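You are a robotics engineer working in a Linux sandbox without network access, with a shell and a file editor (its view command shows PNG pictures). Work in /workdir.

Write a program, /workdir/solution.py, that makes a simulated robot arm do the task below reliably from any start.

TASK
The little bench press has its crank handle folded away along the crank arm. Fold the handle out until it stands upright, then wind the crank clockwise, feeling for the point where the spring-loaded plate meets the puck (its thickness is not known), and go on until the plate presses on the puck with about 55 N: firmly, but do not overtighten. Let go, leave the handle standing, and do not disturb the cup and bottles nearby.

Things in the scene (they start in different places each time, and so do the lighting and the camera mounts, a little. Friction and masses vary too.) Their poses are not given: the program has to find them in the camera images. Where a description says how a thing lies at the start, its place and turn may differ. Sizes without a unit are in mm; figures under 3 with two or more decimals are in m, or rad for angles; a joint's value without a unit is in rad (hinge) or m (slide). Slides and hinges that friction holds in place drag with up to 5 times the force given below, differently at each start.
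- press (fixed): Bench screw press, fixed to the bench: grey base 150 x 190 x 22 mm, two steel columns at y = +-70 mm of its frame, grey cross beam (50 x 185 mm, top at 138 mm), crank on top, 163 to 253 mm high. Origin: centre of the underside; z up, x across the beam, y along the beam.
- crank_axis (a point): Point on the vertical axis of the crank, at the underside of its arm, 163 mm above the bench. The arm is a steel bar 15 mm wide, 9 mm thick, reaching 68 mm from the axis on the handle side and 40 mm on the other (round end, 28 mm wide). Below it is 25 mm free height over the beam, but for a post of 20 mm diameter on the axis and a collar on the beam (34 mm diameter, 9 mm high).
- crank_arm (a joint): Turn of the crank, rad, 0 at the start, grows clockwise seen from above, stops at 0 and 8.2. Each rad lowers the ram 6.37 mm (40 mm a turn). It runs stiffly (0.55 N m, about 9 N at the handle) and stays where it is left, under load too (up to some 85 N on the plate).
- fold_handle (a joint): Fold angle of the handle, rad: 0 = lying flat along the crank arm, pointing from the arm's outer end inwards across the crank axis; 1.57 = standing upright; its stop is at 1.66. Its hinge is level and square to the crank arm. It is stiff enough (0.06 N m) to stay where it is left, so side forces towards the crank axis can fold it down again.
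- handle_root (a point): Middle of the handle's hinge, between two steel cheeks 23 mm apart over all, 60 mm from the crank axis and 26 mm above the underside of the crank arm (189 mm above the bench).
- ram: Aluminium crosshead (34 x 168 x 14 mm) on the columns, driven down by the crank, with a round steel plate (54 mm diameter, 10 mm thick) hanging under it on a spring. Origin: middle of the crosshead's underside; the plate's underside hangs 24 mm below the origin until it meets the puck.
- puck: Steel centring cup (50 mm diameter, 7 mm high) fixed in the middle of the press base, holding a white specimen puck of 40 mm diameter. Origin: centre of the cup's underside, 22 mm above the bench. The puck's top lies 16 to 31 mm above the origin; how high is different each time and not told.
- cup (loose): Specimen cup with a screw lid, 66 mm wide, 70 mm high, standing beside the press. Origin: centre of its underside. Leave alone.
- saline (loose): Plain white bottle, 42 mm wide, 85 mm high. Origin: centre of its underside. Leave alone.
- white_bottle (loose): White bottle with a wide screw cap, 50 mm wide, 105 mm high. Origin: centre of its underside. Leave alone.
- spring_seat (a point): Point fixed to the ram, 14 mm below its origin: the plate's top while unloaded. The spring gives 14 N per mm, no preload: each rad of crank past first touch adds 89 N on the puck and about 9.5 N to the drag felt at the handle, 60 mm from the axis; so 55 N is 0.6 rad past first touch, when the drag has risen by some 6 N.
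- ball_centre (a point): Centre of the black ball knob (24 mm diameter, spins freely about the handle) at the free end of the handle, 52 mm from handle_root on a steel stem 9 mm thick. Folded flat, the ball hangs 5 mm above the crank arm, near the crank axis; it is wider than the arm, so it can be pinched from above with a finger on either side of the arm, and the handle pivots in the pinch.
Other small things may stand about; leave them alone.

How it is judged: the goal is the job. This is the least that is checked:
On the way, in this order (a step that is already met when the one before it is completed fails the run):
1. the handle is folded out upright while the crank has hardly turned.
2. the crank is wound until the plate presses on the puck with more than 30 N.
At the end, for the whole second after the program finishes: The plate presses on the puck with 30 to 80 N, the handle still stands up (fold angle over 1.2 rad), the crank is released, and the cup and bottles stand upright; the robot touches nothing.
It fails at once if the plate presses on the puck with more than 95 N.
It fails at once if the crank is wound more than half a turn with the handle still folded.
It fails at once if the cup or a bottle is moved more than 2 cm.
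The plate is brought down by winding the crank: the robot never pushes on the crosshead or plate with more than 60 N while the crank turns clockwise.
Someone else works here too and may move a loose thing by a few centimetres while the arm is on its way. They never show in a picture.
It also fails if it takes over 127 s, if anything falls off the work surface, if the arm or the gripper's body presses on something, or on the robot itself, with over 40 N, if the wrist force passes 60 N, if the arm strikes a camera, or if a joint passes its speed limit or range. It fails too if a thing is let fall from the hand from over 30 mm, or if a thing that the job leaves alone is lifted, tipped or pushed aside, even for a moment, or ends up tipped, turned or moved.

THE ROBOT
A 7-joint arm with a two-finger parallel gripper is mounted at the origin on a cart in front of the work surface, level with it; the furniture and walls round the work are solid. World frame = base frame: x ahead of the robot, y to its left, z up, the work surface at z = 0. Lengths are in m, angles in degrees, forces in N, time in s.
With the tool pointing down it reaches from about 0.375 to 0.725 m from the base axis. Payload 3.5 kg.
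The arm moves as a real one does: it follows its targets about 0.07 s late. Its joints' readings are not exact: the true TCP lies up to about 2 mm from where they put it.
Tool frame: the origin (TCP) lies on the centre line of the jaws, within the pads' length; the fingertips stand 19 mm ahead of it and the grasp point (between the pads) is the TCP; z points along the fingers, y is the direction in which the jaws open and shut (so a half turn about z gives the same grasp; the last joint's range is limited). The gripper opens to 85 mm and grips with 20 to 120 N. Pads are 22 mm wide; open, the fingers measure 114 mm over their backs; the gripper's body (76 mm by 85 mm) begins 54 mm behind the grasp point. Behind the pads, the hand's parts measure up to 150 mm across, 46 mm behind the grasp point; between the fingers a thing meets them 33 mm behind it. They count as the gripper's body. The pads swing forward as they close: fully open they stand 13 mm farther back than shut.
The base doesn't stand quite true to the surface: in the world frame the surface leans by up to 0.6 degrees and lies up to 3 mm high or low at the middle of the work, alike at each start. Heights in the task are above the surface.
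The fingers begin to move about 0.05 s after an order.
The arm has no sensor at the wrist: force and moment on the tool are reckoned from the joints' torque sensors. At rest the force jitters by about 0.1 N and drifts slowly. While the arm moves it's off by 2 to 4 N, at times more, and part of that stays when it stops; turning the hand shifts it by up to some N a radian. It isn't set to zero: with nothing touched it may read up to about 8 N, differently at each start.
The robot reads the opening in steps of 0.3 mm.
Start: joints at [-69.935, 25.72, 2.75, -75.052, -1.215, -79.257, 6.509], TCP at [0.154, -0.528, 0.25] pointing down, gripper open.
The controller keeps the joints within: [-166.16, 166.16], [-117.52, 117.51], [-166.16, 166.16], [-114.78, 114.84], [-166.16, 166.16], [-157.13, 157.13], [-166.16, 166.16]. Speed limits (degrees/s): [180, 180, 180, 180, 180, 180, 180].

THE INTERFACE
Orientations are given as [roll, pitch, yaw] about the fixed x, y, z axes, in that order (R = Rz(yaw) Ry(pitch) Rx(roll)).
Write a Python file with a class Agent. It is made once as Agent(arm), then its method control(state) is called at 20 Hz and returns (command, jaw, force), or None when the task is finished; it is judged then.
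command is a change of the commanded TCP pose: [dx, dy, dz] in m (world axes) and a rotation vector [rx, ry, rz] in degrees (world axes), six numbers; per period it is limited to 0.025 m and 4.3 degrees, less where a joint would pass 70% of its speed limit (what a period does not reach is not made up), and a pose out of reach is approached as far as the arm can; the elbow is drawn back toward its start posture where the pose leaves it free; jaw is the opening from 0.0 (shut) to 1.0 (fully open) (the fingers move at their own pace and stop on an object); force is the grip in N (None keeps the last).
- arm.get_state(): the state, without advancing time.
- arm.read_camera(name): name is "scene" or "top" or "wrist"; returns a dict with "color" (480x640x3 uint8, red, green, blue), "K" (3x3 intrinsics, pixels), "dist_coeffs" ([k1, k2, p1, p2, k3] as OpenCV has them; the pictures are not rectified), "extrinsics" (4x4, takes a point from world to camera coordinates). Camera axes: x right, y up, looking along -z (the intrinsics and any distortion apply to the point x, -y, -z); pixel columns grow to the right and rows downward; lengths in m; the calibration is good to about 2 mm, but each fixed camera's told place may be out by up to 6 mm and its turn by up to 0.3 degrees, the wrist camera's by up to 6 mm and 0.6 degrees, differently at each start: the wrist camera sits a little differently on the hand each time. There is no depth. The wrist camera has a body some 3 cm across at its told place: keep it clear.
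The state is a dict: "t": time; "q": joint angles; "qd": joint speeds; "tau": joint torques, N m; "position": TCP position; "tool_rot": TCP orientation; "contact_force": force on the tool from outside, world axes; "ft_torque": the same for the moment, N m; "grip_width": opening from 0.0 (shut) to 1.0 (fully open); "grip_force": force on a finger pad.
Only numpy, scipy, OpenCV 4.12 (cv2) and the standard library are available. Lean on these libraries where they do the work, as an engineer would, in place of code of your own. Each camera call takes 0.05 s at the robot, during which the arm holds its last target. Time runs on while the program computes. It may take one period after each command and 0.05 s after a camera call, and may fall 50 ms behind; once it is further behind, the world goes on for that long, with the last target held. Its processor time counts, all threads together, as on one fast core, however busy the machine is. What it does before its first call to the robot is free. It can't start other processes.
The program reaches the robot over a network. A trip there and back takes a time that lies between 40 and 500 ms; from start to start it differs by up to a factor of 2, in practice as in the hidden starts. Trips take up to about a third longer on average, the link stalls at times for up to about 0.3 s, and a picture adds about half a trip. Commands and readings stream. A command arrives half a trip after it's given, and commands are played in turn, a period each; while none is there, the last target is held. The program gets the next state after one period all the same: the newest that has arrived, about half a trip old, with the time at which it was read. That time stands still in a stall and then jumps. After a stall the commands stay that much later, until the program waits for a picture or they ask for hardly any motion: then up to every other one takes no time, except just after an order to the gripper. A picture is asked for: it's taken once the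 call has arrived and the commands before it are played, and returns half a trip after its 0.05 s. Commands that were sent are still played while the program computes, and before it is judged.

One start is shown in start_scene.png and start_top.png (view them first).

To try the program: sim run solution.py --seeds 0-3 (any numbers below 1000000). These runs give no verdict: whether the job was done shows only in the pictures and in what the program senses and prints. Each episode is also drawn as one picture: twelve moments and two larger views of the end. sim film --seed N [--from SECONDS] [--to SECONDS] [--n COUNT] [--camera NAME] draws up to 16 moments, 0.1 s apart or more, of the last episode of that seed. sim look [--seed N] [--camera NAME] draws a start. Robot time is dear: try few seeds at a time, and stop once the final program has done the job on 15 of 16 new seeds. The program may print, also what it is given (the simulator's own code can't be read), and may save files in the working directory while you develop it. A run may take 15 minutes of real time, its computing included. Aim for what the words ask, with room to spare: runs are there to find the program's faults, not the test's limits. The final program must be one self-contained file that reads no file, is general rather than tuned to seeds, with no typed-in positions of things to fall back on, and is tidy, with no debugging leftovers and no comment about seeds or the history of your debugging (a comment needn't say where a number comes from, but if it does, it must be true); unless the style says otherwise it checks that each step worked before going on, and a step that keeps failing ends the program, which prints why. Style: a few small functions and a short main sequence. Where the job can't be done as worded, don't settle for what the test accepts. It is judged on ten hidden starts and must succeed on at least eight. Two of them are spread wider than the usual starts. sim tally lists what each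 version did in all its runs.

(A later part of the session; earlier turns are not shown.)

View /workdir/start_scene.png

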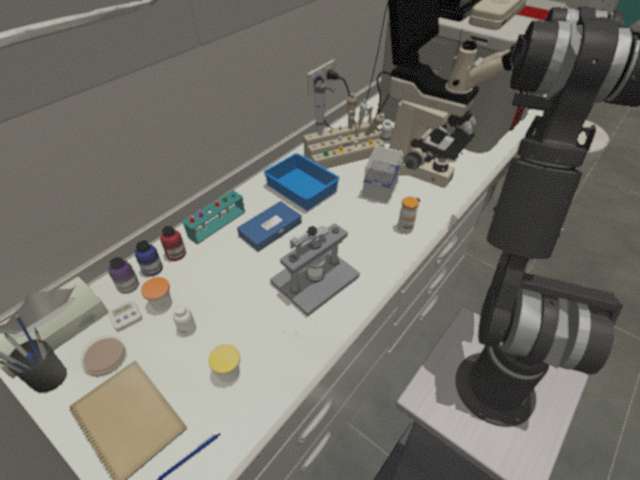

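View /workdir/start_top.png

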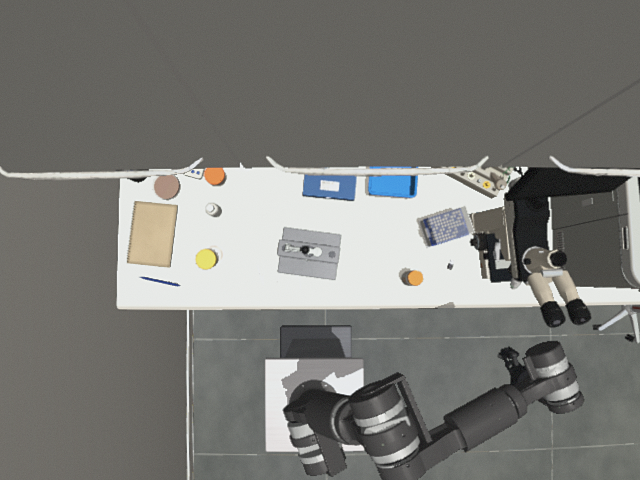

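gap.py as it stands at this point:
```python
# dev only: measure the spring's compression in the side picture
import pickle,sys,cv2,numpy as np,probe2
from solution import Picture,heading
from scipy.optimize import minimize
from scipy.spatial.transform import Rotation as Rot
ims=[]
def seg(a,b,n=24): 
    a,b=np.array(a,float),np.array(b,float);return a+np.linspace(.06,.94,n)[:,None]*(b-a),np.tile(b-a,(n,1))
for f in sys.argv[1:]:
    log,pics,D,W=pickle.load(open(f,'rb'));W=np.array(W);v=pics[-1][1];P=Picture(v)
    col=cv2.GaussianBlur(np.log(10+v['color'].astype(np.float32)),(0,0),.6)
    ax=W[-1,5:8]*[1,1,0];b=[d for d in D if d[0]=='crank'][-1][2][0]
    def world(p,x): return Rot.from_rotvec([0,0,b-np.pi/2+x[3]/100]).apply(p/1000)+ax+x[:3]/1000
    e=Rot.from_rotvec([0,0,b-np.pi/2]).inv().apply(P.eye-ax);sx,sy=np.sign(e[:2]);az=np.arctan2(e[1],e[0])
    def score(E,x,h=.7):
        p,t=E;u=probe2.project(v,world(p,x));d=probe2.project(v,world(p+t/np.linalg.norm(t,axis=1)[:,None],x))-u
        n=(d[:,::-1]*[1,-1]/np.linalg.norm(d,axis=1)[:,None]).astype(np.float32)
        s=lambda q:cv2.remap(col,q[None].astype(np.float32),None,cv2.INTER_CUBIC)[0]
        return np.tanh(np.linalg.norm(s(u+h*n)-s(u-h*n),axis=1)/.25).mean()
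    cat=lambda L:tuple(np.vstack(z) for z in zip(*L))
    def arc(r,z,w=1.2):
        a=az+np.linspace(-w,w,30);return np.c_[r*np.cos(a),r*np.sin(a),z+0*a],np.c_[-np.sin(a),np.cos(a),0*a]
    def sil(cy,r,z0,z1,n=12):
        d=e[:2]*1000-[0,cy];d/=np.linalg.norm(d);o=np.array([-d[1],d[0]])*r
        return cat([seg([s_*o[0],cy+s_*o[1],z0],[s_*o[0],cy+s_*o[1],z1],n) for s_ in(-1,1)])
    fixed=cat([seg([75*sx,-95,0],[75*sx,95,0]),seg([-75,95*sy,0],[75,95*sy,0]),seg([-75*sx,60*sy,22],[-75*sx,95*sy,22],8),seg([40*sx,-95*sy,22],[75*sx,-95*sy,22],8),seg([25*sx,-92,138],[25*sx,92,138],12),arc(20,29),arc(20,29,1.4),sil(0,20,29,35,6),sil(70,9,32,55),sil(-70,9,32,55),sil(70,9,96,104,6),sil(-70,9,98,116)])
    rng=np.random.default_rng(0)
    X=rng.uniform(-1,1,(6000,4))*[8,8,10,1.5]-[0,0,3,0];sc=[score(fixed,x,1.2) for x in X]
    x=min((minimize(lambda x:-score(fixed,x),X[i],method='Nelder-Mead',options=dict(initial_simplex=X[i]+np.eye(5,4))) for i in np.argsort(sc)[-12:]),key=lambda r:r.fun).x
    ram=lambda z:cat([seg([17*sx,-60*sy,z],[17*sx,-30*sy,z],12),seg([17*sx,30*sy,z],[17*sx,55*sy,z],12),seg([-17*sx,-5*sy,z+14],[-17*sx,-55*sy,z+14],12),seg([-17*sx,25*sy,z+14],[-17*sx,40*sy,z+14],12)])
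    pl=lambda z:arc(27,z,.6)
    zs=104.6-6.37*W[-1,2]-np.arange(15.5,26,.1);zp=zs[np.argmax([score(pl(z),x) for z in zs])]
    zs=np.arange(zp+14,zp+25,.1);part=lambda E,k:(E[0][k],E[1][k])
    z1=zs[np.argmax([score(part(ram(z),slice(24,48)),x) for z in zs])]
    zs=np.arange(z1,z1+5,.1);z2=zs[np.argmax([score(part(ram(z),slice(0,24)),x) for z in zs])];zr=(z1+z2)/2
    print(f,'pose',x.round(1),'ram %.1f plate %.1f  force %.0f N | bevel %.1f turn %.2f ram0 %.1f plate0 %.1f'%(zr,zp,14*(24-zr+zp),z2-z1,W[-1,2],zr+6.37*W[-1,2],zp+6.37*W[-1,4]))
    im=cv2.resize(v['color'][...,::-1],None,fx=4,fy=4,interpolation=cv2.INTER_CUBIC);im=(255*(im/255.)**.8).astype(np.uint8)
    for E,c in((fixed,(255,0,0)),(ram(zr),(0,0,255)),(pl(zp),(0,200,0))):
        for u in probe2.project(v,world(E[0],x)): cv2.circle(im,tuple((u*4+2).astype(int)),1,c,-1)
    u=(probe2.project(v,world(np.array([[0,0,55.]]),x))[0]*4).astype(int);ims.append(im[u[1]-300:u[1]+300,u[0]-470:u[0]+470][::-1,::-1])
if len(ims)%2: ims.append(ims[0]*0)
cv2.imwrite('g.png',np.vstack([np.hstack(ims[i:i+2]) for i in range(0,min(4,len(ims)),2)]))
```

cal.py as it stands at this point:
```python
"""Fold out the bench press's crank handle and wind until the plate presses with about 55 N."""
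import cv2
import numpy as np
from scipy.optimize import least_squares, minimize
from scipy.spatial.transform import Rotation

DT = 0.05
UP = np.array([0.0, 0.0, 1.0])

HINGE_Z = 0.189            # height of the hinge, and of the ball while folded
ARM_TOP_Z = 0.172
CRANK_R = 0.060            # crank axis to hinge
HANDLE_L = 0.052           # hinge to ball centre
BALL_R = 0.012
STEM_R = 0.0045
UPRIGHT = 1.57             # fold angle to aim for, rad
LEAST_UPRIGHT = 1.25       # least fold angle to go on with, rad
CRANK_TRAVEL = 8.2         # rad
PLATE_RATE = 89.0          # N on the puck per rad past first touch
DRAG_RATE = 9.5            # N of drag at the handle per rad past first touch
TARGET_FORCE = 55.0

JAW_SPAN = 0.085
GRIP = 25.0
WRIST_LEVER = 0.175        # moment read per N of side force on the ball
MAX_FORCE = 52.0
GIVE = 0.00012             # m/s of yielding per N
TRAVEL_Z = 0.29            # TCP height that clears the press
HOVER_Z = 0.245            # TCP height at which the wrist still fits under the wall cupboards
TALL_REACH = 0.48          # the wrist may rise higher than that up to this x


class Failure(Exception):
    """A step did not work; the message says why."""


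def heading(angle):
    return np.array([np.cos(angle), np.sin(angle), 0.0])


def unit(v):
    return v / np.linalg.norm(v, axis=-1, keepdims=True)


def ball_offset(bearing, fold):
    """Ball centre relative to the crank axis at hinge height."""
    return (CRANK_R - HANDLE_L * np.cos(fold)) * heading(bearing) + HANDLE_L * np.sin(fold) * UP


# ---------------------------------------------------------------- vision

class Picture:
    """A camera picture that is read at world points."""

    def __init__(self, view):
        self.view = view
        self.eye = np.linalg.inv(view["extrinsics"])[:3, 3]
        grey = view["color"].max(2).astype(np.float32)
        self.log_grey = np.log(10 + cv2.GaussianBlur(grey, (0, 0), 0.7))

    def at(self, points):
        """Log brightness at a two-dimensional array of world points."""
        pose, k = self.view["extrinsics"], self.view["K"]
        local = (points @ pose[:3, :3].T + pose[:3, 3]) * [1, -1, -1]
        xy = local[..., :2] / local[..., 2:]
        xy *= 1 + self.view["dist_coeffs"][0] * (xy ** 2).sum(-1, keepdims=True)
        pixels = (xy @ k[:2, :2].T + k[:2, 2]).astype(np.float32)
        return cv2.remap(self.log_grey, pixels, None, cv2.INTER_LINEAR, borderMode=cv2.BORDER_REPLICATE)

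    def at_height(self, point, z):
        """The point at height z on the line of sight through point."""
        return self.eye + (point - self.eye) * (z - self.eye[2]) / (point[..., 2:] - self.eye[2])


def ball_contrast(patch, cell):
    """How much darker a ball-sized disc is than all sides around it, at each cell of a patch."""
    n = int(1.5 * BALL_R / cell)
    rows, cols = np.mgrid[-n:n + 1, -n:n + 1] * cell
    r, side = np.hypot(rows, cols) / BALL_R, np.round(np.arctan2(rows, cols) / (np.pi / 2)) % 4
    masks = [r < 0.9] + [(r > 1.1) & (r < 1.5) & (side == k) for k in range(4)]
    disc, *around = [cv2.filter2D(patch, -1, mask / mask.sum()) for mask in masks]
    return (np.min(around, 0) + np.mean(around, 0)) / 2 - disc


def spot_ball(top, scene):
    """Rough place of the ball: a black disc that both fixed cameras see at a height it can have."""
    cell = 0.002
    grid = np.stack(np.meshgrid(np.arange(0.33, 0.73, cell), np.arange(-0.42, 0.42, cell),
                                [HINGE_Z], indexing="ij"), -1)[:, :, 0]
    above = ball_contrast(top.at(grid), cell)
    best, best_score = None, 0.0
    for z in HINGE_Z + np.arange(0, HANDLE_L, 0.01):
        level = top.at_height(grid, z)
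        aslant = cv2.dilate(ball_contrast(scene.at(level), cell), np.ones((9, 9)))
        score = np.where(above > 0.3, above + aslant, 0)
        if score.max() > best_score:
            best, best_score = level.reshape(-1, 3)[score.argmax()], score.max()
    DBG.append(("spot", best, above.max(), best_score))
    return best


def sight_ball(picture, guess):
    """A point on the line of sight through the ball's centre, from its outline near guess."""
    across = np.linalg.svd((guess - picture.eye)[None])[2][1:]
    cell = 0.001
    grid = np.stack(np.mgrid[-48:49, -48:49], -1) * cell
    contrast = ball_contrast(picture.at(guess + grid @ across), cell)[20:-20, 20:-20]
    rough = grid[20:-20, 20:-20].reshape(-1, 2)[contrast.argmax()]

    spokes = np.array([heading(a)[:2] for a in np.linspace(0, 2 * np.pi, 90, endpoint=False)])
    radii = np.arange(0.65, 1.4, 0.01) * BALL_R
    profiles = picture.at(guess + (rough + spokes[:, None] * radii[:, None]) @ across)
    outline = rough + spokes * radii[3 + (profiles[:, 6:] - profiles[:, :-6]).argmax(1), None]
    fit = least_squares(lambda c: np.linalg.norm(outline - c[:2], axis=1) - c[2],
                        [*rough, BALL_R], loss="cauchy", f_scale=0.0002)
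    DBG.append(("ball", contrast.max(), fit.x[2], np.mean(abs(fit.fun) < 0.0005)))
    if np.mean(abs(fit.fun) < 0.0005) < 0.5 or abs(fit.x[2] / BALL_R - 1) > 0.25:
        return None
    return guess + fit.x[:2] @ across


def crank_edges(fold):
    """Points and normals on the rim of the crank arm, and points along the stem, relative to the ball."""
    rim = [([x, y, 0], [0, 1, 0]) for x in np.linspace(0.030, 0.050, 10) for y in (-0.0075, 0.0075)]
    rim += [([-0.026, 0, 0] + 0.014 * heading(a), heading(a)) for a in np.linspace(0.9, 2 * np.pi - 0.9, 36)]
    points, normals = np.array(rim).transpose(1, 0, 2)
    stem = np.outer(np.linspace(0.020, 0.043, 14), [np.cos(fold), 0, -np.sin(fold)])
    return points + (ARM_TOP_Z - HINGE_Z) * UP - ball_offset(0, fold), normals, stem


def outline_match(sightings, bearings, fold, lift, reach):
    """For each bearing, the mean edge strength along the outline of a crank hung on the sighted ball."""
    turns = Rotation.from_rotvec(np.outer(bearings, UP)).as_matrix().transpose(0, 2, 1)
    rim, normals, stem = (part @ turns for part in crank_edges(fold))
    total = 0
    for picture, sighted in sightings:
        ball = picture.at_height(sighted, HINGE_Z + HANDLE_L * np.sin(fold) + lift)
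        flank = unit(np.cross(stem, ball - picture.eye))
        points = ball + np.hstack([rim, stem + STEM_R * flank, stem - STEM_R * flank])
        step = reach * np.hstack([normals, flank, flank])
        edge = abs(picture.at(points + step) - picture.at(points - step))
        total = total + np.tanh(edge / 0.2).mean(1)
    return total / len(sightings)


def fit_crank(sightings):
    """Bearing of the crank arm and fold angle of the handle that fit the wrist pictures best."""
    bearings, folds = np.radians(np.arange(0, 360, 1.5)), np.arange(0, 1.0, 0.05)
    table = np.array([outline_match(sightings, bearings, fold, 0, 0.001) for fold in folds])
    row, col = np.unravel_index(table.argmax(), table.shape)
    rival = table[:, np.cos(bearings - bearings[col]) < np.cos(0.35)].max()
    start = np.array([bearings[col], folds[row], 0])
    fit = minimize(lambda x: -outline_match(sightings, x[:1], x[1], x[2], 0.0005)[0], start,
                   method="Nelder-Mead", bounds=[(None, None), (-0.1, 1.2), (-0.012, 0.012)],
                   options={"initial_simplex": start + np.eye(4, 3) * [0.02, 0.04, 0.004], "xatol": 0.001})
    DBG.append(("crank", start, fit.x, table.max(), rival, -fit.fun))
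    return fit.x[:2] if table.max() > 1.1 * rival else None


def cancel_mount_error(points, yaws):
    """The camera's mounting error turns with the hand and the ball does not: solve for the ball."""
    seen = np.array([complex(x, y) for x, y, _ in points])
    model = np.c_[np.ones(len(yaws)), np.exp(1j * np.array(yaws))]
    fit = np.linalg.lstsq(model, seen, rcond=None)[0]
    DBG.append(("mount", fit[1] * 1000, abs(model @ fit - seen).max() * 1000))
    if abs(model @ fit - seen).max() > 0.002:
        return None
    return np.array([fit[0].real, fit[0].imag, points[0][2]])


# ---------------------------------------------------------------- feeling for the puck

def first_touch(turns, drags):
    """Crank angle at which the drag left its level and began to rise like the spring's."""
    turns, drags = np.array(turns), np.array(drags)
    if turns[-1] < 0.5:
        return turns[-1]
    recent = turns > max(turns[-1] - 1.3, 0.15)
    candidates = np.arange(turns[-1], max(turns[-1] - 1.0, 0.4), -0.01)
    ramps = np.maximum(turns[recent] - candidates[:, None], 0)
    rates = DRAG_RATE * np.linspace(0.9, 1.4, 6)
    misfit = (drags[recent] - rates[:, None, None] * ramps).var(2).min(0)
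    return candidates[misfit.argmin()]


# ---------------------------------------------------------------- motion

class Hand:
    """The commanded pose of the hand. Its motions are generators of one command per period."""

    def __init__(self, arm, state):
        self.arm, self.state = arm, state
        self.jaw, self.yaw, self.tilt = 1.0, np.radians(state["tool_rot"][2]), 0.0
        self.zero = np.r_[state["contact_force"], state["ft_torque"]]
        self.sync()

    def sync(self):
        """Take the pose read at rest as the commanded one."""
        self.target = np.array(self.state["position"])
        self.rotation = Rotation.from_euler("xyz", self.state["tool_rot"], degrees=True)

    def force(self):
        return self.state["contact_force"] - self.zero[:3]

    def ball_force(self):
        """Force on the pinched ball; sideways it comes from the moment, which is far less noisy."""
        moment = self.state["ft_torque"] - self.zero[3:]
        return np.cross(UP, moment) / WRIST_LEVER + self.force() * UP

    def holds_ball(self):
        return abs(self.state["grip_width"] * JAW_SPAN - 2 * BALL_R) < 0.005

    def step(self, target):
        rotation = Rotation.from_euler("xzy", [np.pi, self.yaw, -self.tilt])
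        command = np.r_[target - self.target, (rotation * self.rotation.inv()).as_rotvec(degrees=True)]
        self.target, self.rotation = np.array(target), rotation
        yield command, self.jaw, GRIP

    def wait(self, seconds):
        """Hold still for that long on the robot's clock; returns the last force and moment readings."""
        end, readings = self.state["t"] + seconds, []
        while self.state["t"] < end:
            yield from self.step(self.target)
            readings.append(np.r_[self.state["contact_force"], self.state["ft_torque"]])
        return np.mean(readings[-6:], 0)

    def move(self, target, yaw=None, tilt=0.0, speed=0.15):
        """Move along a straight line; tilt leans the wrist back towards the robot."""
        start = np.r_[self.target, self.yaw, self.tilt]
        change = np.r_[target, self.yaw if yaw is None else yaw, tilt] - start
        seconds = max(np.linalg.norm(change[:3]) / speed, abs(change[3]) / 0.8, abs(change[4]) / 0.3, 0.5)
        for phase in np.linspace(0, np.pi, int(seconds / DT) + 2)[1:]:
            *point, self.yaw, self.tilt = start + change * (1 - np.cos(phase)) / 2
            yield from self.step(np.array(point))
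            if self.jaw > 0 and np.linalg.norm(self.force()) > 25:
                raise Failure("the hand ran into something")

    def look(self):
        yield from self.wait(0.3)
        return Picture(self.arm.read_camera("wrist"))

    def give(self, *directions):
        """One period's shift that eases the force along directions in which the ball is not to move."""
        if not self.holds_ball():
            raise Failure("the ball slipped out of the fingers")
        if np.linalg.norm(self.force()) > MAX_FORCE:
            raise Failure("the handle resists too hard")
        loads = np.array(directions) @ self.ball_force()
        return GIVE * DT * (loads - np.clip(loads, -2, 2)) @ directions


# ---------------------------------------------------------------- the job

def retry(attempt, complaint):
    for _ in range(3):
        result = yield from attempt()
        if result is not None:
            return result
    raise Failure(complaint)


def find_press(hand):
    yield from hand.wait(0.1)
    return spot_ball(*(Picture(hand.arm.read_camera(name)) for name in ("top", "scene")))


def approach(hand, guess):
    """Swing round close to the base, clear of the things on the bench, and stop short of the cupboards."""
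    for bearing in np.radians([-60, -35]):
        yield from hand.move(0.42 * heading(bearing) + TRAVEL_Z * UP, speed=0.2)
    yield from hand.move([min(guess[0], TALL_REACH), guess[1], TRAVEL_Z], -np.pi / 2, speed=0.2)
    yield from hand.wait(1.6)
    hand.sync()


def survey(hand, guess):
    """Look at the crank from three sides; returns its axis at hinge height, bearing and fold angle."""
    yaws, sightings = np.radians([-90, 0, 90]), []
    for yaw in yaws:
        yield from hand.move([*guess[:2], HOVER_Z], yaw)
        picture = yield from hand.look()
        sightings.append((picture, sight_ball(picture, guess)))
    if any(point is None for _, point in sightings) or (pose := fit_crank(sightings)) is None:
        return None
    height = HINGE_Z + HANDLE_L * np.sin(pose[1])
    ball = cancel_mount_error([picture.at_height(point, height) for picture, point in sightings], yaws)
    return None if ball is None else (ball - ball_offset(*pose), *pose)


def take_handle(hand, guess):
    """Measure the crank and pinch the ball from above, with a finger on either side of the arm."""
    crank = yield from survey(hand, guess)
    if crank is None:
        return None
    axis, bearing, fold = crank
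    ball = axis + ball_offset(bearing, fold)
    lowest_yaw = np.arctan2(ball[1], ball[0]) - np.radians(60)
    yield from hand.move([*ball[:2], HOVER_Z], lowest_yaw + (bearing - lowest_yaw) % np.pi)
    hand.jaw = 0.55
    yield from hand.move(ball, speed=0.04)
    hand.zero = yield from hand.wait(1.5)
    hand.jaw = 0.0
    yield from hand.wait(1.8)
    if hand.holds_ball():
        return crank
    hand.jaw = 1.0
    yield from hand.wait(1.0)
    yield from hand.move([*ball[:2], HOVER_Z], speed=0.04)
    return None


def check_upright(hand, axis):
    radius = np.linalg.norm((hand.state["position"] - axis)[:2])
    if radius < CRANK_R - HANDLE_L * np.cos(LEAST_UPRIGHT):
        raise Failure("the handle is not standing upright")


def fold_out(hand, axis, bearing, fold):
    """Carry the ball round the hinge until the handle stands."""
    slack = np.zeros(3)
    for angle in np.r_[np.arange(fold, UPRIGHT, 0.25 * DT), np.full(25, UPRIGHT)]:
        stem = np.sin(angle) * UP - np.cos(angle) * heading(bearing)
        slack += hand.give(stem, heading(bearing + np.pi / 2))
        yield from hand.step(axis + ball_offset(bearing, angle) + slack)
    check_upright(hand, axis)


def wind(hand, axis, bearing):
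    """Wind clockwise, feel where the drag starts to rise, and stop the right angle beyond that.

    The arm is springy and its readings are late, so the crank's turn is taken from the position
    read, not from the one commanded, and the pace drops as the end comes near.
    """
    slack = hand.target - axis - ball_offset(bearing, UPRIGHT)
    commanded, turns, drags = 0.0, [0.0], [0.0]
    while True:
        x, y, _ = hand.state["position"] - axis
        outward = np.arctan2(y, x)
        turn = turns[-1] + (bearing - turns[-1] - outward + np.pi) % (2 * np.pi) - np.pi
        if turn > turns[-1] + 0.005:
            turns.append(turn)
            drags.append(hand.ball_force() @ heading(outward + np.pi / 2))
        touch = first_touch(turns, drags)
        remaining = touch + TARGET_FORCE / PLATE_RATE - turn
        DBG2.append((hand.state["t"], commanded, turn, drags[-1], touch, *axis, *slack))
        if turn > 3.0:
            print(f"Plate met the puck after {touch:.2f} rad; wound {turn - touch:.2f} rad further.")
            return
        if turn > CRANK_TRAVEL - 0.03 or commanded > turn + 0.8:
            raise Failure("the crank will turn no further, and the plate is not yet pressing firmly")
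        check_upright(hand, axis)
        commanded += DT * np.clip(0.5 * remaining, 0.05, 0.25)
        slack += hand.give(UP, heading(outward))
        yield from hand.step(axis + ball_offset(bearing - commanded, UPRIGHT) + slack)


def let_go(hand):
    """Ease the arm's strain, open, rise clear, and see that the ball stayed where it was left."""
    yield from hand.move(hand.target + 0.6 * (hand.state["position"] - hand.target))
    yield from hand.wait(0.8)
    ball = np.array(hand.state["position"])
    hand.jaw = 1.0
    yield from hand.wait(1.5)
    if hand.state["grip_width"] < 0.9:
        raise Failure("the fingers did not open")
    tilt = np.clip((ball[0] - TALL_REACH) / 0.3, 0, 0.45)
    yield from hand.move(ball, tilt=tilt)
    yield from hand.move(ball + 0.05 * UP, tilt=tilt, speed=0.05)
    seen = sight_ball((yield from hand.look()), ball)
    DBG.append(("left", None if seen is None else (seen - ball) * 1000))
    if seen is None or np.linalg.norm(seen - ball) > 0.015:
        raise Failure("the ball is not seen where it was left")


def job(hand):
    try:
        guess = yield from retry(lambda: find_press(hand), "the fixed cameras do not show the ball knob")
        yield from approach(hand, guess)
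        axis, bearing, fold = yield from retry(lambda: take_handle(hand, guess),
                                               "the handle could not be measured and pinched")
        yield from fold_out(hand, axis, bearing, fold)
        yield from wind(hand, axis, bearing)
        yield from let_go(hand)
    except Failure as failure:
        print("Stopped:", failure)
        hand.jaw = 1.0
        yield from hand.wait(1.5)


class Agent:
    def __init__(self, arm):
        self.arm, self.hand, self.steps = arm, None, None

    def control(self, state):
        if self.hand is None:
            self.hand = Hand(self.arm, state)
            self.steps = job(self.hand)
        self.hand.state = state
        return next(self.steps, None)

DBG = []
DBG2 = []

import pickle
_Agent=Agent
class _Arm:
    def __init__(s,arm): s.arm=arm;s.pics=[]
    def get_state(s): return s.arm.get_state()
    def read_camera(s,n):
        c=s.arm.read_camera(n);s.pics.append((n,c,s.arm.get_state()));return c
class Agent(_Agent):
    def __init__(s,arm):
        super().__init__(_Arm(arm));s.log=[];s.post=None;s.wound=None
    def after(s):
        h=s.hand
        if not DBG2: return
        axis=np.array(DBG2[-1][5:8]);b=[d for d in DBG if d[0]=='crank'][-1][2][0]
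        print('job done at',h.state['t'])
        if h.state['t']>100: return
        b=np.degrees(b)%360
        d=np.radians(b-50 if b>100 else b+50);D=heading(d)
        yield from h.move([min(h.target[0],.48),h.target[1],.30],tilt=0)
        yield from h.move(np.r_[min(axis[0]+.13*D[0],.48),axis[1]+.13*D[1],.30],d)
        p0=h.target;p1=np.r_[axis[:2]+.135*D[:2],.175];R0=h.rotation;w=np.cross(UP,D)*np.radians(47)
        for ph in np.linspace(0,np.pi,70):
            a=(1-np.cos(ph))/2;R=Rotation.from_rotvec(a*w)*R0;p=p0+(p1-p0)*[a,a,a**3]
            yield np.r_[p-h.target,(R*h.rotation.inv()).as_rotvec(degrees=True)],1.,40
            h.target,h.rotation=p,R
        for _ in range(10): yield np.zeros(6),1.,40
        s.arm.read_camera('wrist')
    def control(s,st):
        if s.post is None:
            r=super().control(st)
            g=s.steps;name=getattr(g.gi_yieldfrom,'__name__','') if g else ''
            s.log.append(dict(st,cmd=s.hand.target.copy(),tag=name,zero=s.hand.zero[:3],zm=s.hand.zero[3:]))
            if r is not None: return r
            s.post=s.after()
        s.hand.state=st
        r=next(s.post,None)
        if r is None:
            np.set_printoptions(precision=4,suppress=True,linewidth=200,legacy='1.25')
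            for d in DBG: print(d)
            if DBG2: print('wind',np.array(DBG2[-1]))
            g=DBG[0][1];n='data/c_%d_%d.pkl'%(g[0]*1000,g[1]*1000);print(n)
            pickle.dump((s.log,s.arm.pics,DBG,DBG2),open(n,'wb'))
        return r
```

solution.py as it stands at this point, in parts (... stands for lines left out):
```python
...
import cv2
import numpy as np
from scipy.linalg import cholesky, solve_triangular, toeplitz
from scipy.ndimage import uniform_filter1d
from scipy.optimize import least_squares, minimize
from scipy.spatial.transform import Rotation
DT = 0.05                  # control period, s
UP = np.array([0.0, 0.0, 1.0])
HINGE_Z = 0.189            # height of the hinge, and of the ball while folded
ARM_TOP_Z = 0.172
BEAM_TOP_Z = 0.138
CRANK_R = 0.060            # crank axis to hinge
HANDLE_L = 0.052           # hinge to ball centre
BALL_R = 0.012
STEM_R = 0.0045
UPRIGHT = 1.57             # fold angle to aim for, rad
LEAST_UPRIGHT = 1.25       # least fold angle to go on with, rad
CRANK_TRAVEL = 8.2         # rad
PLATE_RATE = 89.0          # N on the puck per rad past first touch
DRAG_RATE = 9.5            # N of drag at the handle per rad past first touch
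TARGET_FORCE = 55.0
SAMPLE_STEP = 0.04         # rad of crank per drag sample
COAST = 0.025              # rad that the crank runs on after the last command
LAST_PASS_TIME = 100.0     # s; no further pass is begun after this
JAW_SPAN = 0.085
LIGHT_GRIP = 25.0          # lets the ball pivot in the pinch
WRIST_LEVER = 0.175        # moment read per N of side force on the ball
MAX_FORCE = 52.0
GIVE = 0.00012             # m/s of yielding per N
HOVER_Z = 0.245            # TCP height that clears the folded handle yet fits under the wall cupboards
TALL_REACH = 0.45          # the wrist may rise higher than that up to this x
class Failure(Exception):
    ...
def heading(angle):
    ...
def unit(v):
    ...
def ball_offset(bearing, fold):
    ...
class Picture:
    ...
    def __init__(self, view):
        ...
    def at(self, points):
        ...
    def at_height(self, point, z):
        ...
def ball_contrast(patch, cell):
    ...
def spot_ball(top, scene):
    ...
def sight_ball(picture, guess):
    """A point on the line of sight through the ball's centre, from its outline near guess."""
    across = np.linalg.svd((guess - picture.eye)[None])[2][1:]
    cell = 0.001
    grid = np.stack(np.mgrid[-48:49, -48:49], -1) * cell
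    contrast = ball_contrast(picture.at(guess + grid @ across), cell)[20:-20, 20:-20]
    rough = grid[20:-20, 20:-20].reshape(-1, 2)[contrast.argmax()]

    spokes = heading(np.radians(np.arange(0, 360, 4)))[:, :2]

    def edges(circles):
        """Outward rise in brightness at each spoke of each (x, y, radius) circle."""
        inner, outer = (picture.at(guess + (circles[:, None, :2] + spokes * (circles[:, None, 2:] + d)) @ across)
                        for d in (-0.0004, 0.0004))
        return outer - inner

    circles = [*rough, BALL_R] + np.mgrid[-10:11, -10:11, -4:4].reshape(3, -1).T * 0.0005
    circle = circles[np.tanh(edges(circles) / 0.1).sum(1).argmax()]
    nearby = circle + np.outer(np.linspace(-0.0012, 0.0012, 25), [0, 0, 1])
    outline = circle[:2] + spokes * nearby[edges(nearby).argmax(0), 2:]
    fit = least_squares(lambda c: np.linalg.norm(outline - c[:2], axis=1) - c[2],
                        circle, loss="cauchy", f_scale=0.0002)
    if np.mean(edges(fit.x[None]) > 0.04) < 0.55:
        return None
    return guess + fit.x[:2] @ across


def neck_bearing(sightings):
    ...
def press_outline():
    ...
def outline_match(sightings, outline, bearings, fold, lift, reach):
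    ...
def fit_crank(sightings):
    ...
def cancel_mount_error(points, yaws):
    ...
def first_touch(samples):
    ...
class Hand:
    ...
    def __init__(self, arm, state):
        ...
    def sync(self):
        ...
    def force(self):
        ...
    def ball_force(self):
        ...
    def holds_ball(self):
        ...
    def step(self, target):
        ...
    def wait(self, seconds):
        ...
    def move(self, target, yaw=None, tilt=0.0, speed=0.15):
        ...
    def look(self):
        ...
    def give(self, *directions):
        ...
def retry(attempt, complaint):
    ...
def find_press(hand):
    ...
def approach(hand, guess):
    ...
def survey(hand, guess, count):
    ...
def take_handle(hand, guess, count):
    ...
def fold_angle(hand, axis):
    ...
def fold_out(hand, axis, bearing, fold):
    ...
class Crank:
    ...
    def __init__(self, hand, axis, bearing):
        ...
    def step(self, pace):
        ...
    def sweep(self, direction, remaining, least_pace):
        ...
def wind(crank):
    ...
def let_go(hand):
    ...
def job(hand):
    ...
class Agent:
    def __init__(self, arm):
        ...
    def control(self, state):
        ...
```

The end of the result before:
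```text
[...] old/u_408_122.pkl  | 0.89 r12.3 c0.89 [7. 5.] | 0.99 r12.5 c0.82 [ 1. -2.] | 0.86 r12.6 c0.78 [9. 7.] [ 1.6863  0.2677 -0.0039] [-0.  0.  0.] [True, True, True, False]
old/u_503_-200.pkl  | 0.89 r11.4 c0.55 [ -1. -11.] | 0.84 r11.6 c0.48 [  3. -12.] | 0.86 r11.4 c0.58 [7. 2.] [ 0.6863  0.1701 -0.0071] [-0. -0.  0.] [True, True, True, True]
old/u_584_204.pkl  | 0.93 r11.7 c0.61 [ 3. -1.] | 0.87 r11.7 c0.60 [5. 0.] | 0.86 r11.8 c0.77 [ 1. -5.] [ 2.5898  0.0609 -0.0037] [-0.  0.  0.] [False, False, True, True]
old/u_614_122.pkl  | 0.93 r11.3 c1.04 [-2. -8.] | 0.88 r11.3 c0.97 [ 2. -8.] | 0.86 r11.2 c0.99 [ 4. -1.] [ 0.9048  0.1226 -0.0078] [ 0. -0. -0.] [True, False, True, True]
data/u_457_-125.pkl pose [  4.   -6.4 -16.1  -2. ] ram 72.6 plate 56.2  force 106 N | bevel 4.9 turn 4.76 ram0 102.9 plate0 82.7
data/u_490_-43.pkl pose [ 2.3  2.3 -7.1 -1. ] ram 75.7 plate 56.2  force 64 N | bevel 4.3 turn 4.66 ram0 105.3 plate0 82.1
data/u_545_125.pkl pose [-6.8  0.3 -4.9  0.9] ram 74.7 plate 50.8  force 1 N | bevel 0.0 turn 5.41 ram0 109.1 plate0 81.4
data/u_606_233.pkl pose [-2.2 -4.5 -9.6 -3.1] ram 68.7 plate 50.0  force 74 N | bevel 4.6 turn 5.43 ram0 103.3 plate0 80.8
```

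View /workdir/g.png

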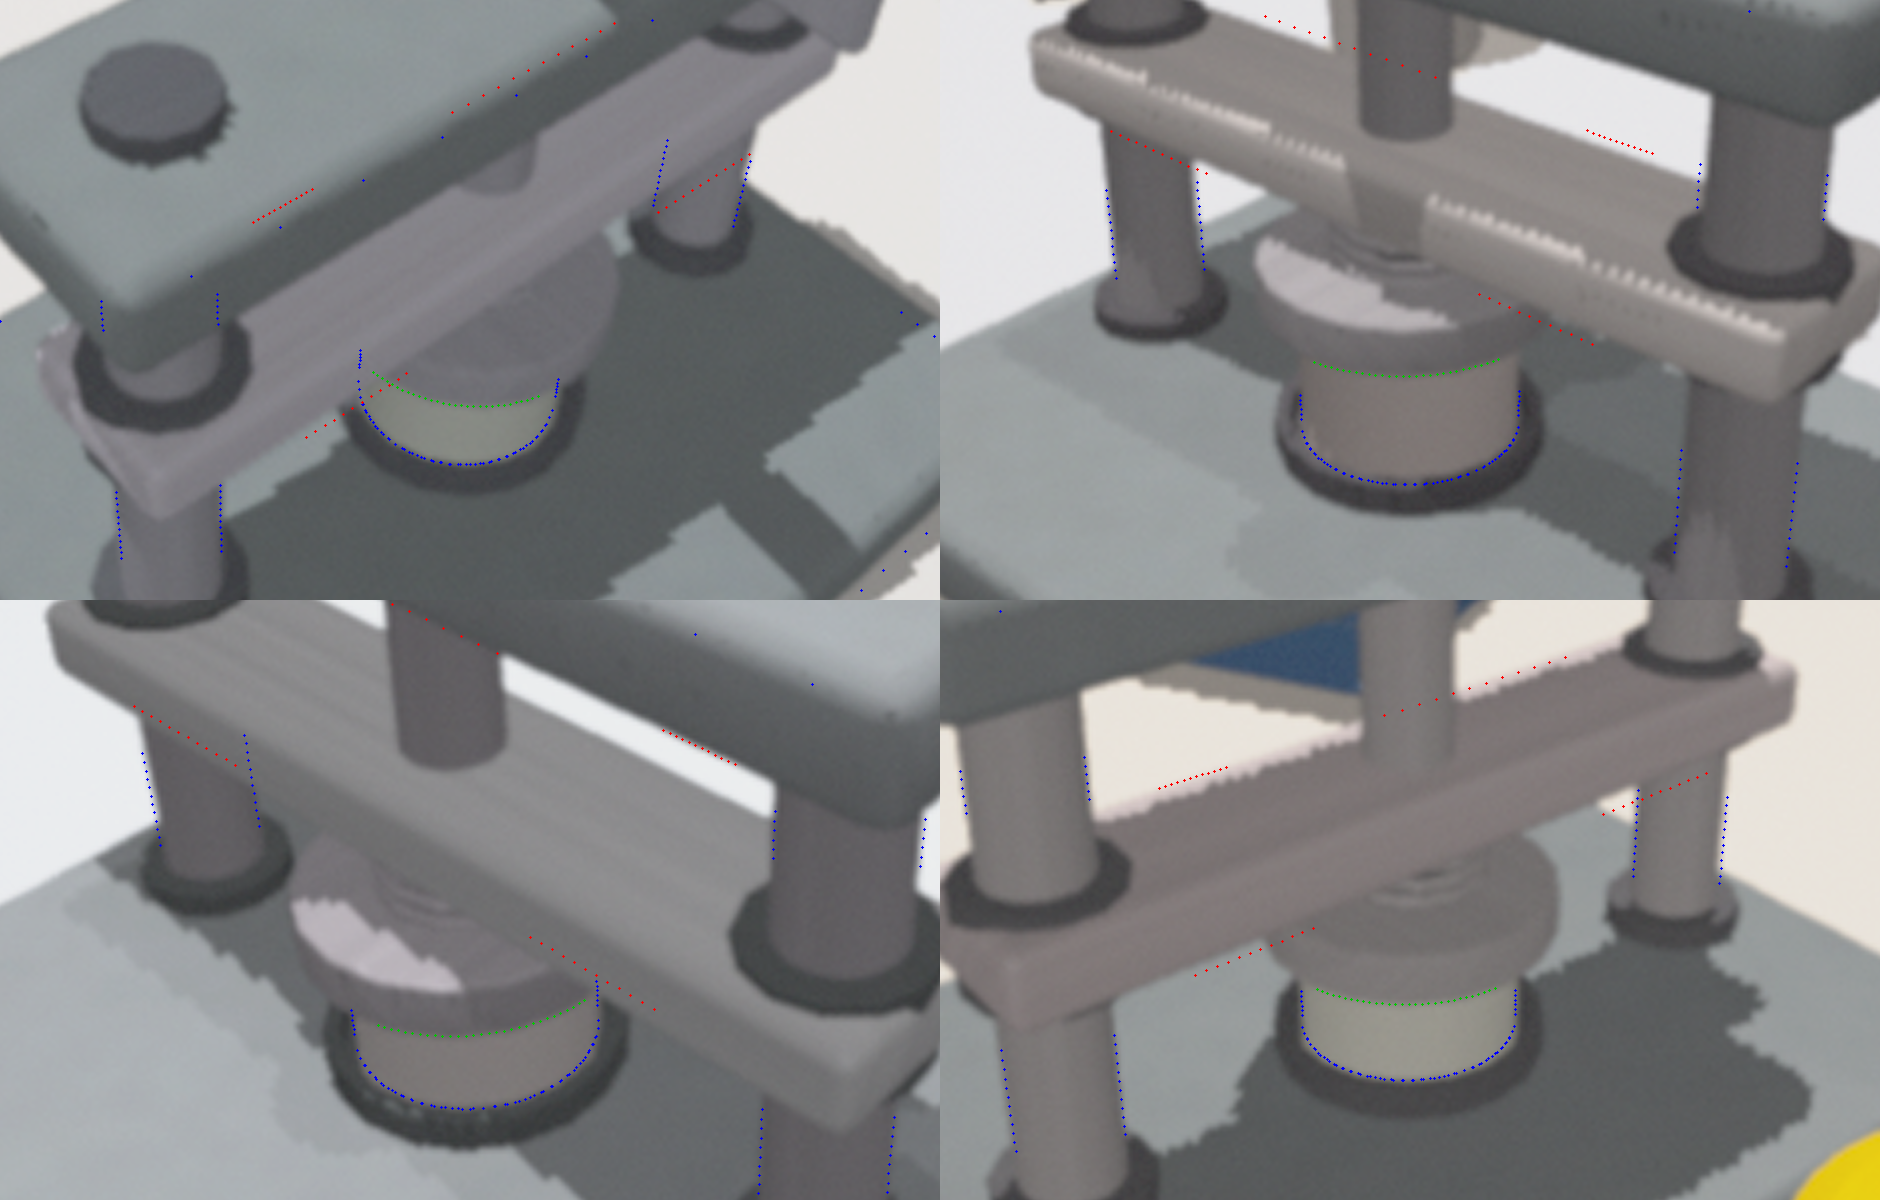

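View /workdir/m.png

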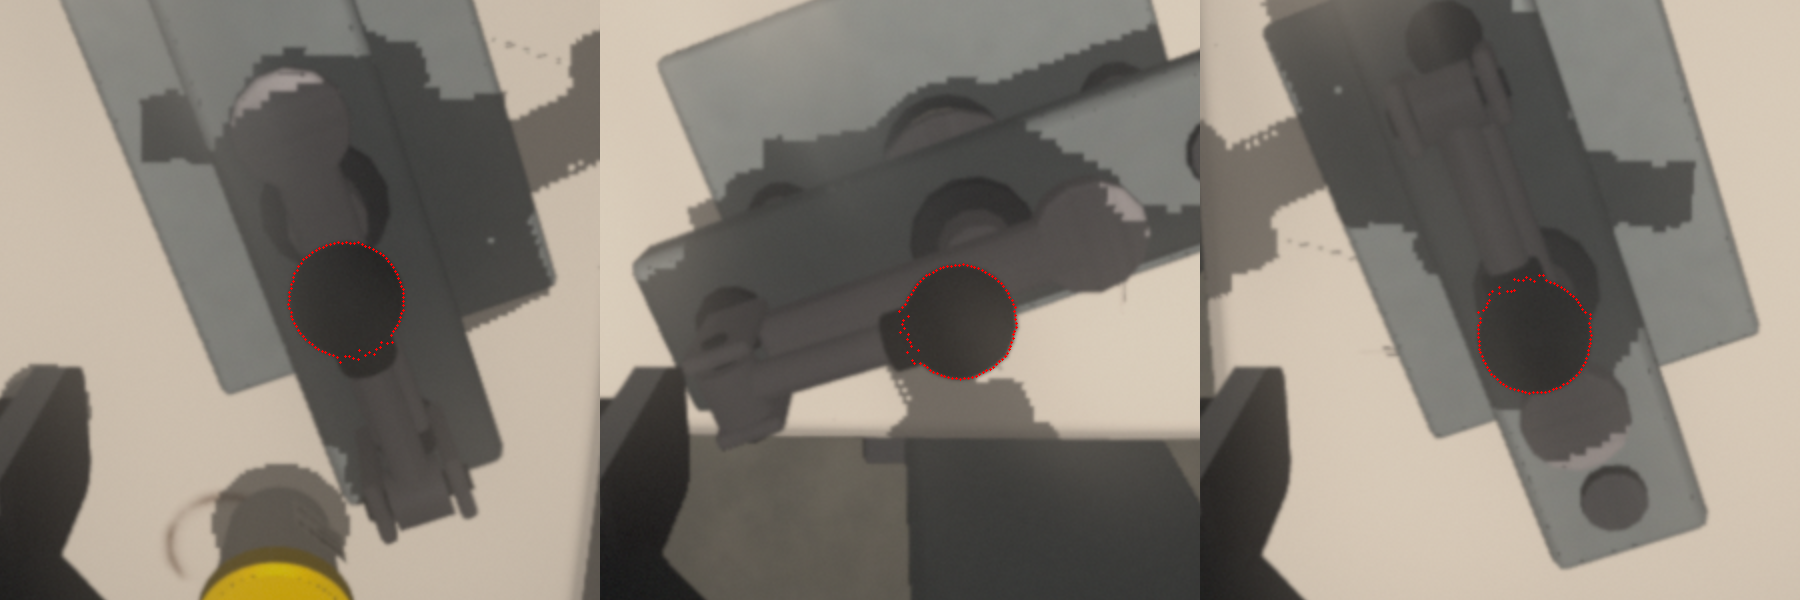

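```bash
cd /workdir; sed -i 's/> 0.04) < 0.55:/> 0.04) < 0.6:/' solution.py; sed -i 's/np.linspace(0,np.pi,70)/np.linspace(0,np.pi,130)/' wrap.txt; mv data/u_* old/
python3 - <<'E'
s=open('gap.py').read()
s=s.replace("print(f,'pose'","print(f,'byPuck %.0f N'%(14*(zp+6.37*W[-1,2]-80.8)),'pose'")
open('gap.py','w').write(s)
E
cat solution.py wrap.txt > dev.py
(cat dev.py; cat <<'E'

_survey=survey
def survey(hand,guess,count):
    r=yield from _survey(hand,guess,count);print('survey',count,r,hand.state['t'],hand.state['q'][6])
    return r if count==2 else None
E
) > retry.py
sim run dev.py --seeds 2000-2000 > a.log & sim run retry.py --seeds 144-144 > b.log; wait; cat a.log b.log | cut -c1-220; python3 gap.py data/u_*; mv data/u_* old/
```

```text
seed 2000: ran (90.31 s, 0.89 s of it while the program computed)
  peaks (forces smoothed over 0.04 s; joint_speed as a share of its limit): {'wrist_N': 17.0, 'joint_speed': 0.42}
  printed:
    Plate met the puck at 6.10 rad (felt on 3 passes); wound to 6.69 rad.
    job done at 78.05
    ('spot', array([0.45 , 0.138, 0.189])) ('crank', None, array([ 1.9272,  0.1308, -0.0027])) ('pass', 55, 6.09) ('pass', 64, 6.12) ('pass', 73, 6.1)
    turn0 -0.006 max turn 6.76 maxgrip 25.0 slack [-0.0007 -0.0028  0.0035]
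    data/u_450_138.pkl
seed 2000 drawn, picture: /workdir/pics/film_64_2000.png
1 run
seed 144: ran (107.38 s, 2.12 s of it while the program computed)
  peaks (forces smoothed over 0.04 s; joint_speed as a share of its limit): {'wrist_N': 18.04, 'joint_speed': 0.39}
  printed:
    survey 0 (array([ 0.50396055, -0.20537089,  0.18540322]), np.float64(0.685882915496547), np.float64(0.1729596383707944)) 13.15 -95.90587219193658
    survey 1 (array([ 0.50330598, -0.20597204,  0.18161454]), np.float64(0.674530317879338), np.float64(0.26166789464810314)) 20.325 40.69957515804768
    survey 2 (array([ 0.50352677, -0.20563123,  0.18543234]), np.float64(0.6757159334295453), np.float64(0.21866895124993335)) 27.8417 -113.05948306976242
    Plate met the puck at 6.05 rad (felt on 3 passes); wound to 6.65 rad.
    job done at 94.3
    ('spot', array([ 0.5033, -0.2006,  0.199 ])) ('crank', None, array([ 0.6859,  0.173 , -0.0072])) ('crank', None, array([ 0.6745,  0.2617, -0.0148])) ('crank', None, array([ 0.6757,  0.2187, -0.0071])) ('pass', 70, 6.
    turn0 -0.002 max turn 6.69 maxgrip 25.0 slack [-0.0041 -0.0022  0.0021]
    data/u_503_-200.pkl
seed 144 drawn, picture: /workdir/pics/film_65_144.png
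1 run
data/u_450_138.pkl byPuck 50 N pose [-2.9 -1.1 -6.6  0.1] ram 61.7 plate 41.8  force 57 N | bevel 3.6 turn 6.69 ram0 104.3 plate0 80.6
data/u_503_-200.pkl byPuck 57 N pose [ -2.   -8.9 -15.1  -2.2] ram 62.4 plate 42.6  force 58 N | bevel 2.9 turn 6.65 ram0 104.8 plate0 81.1
```

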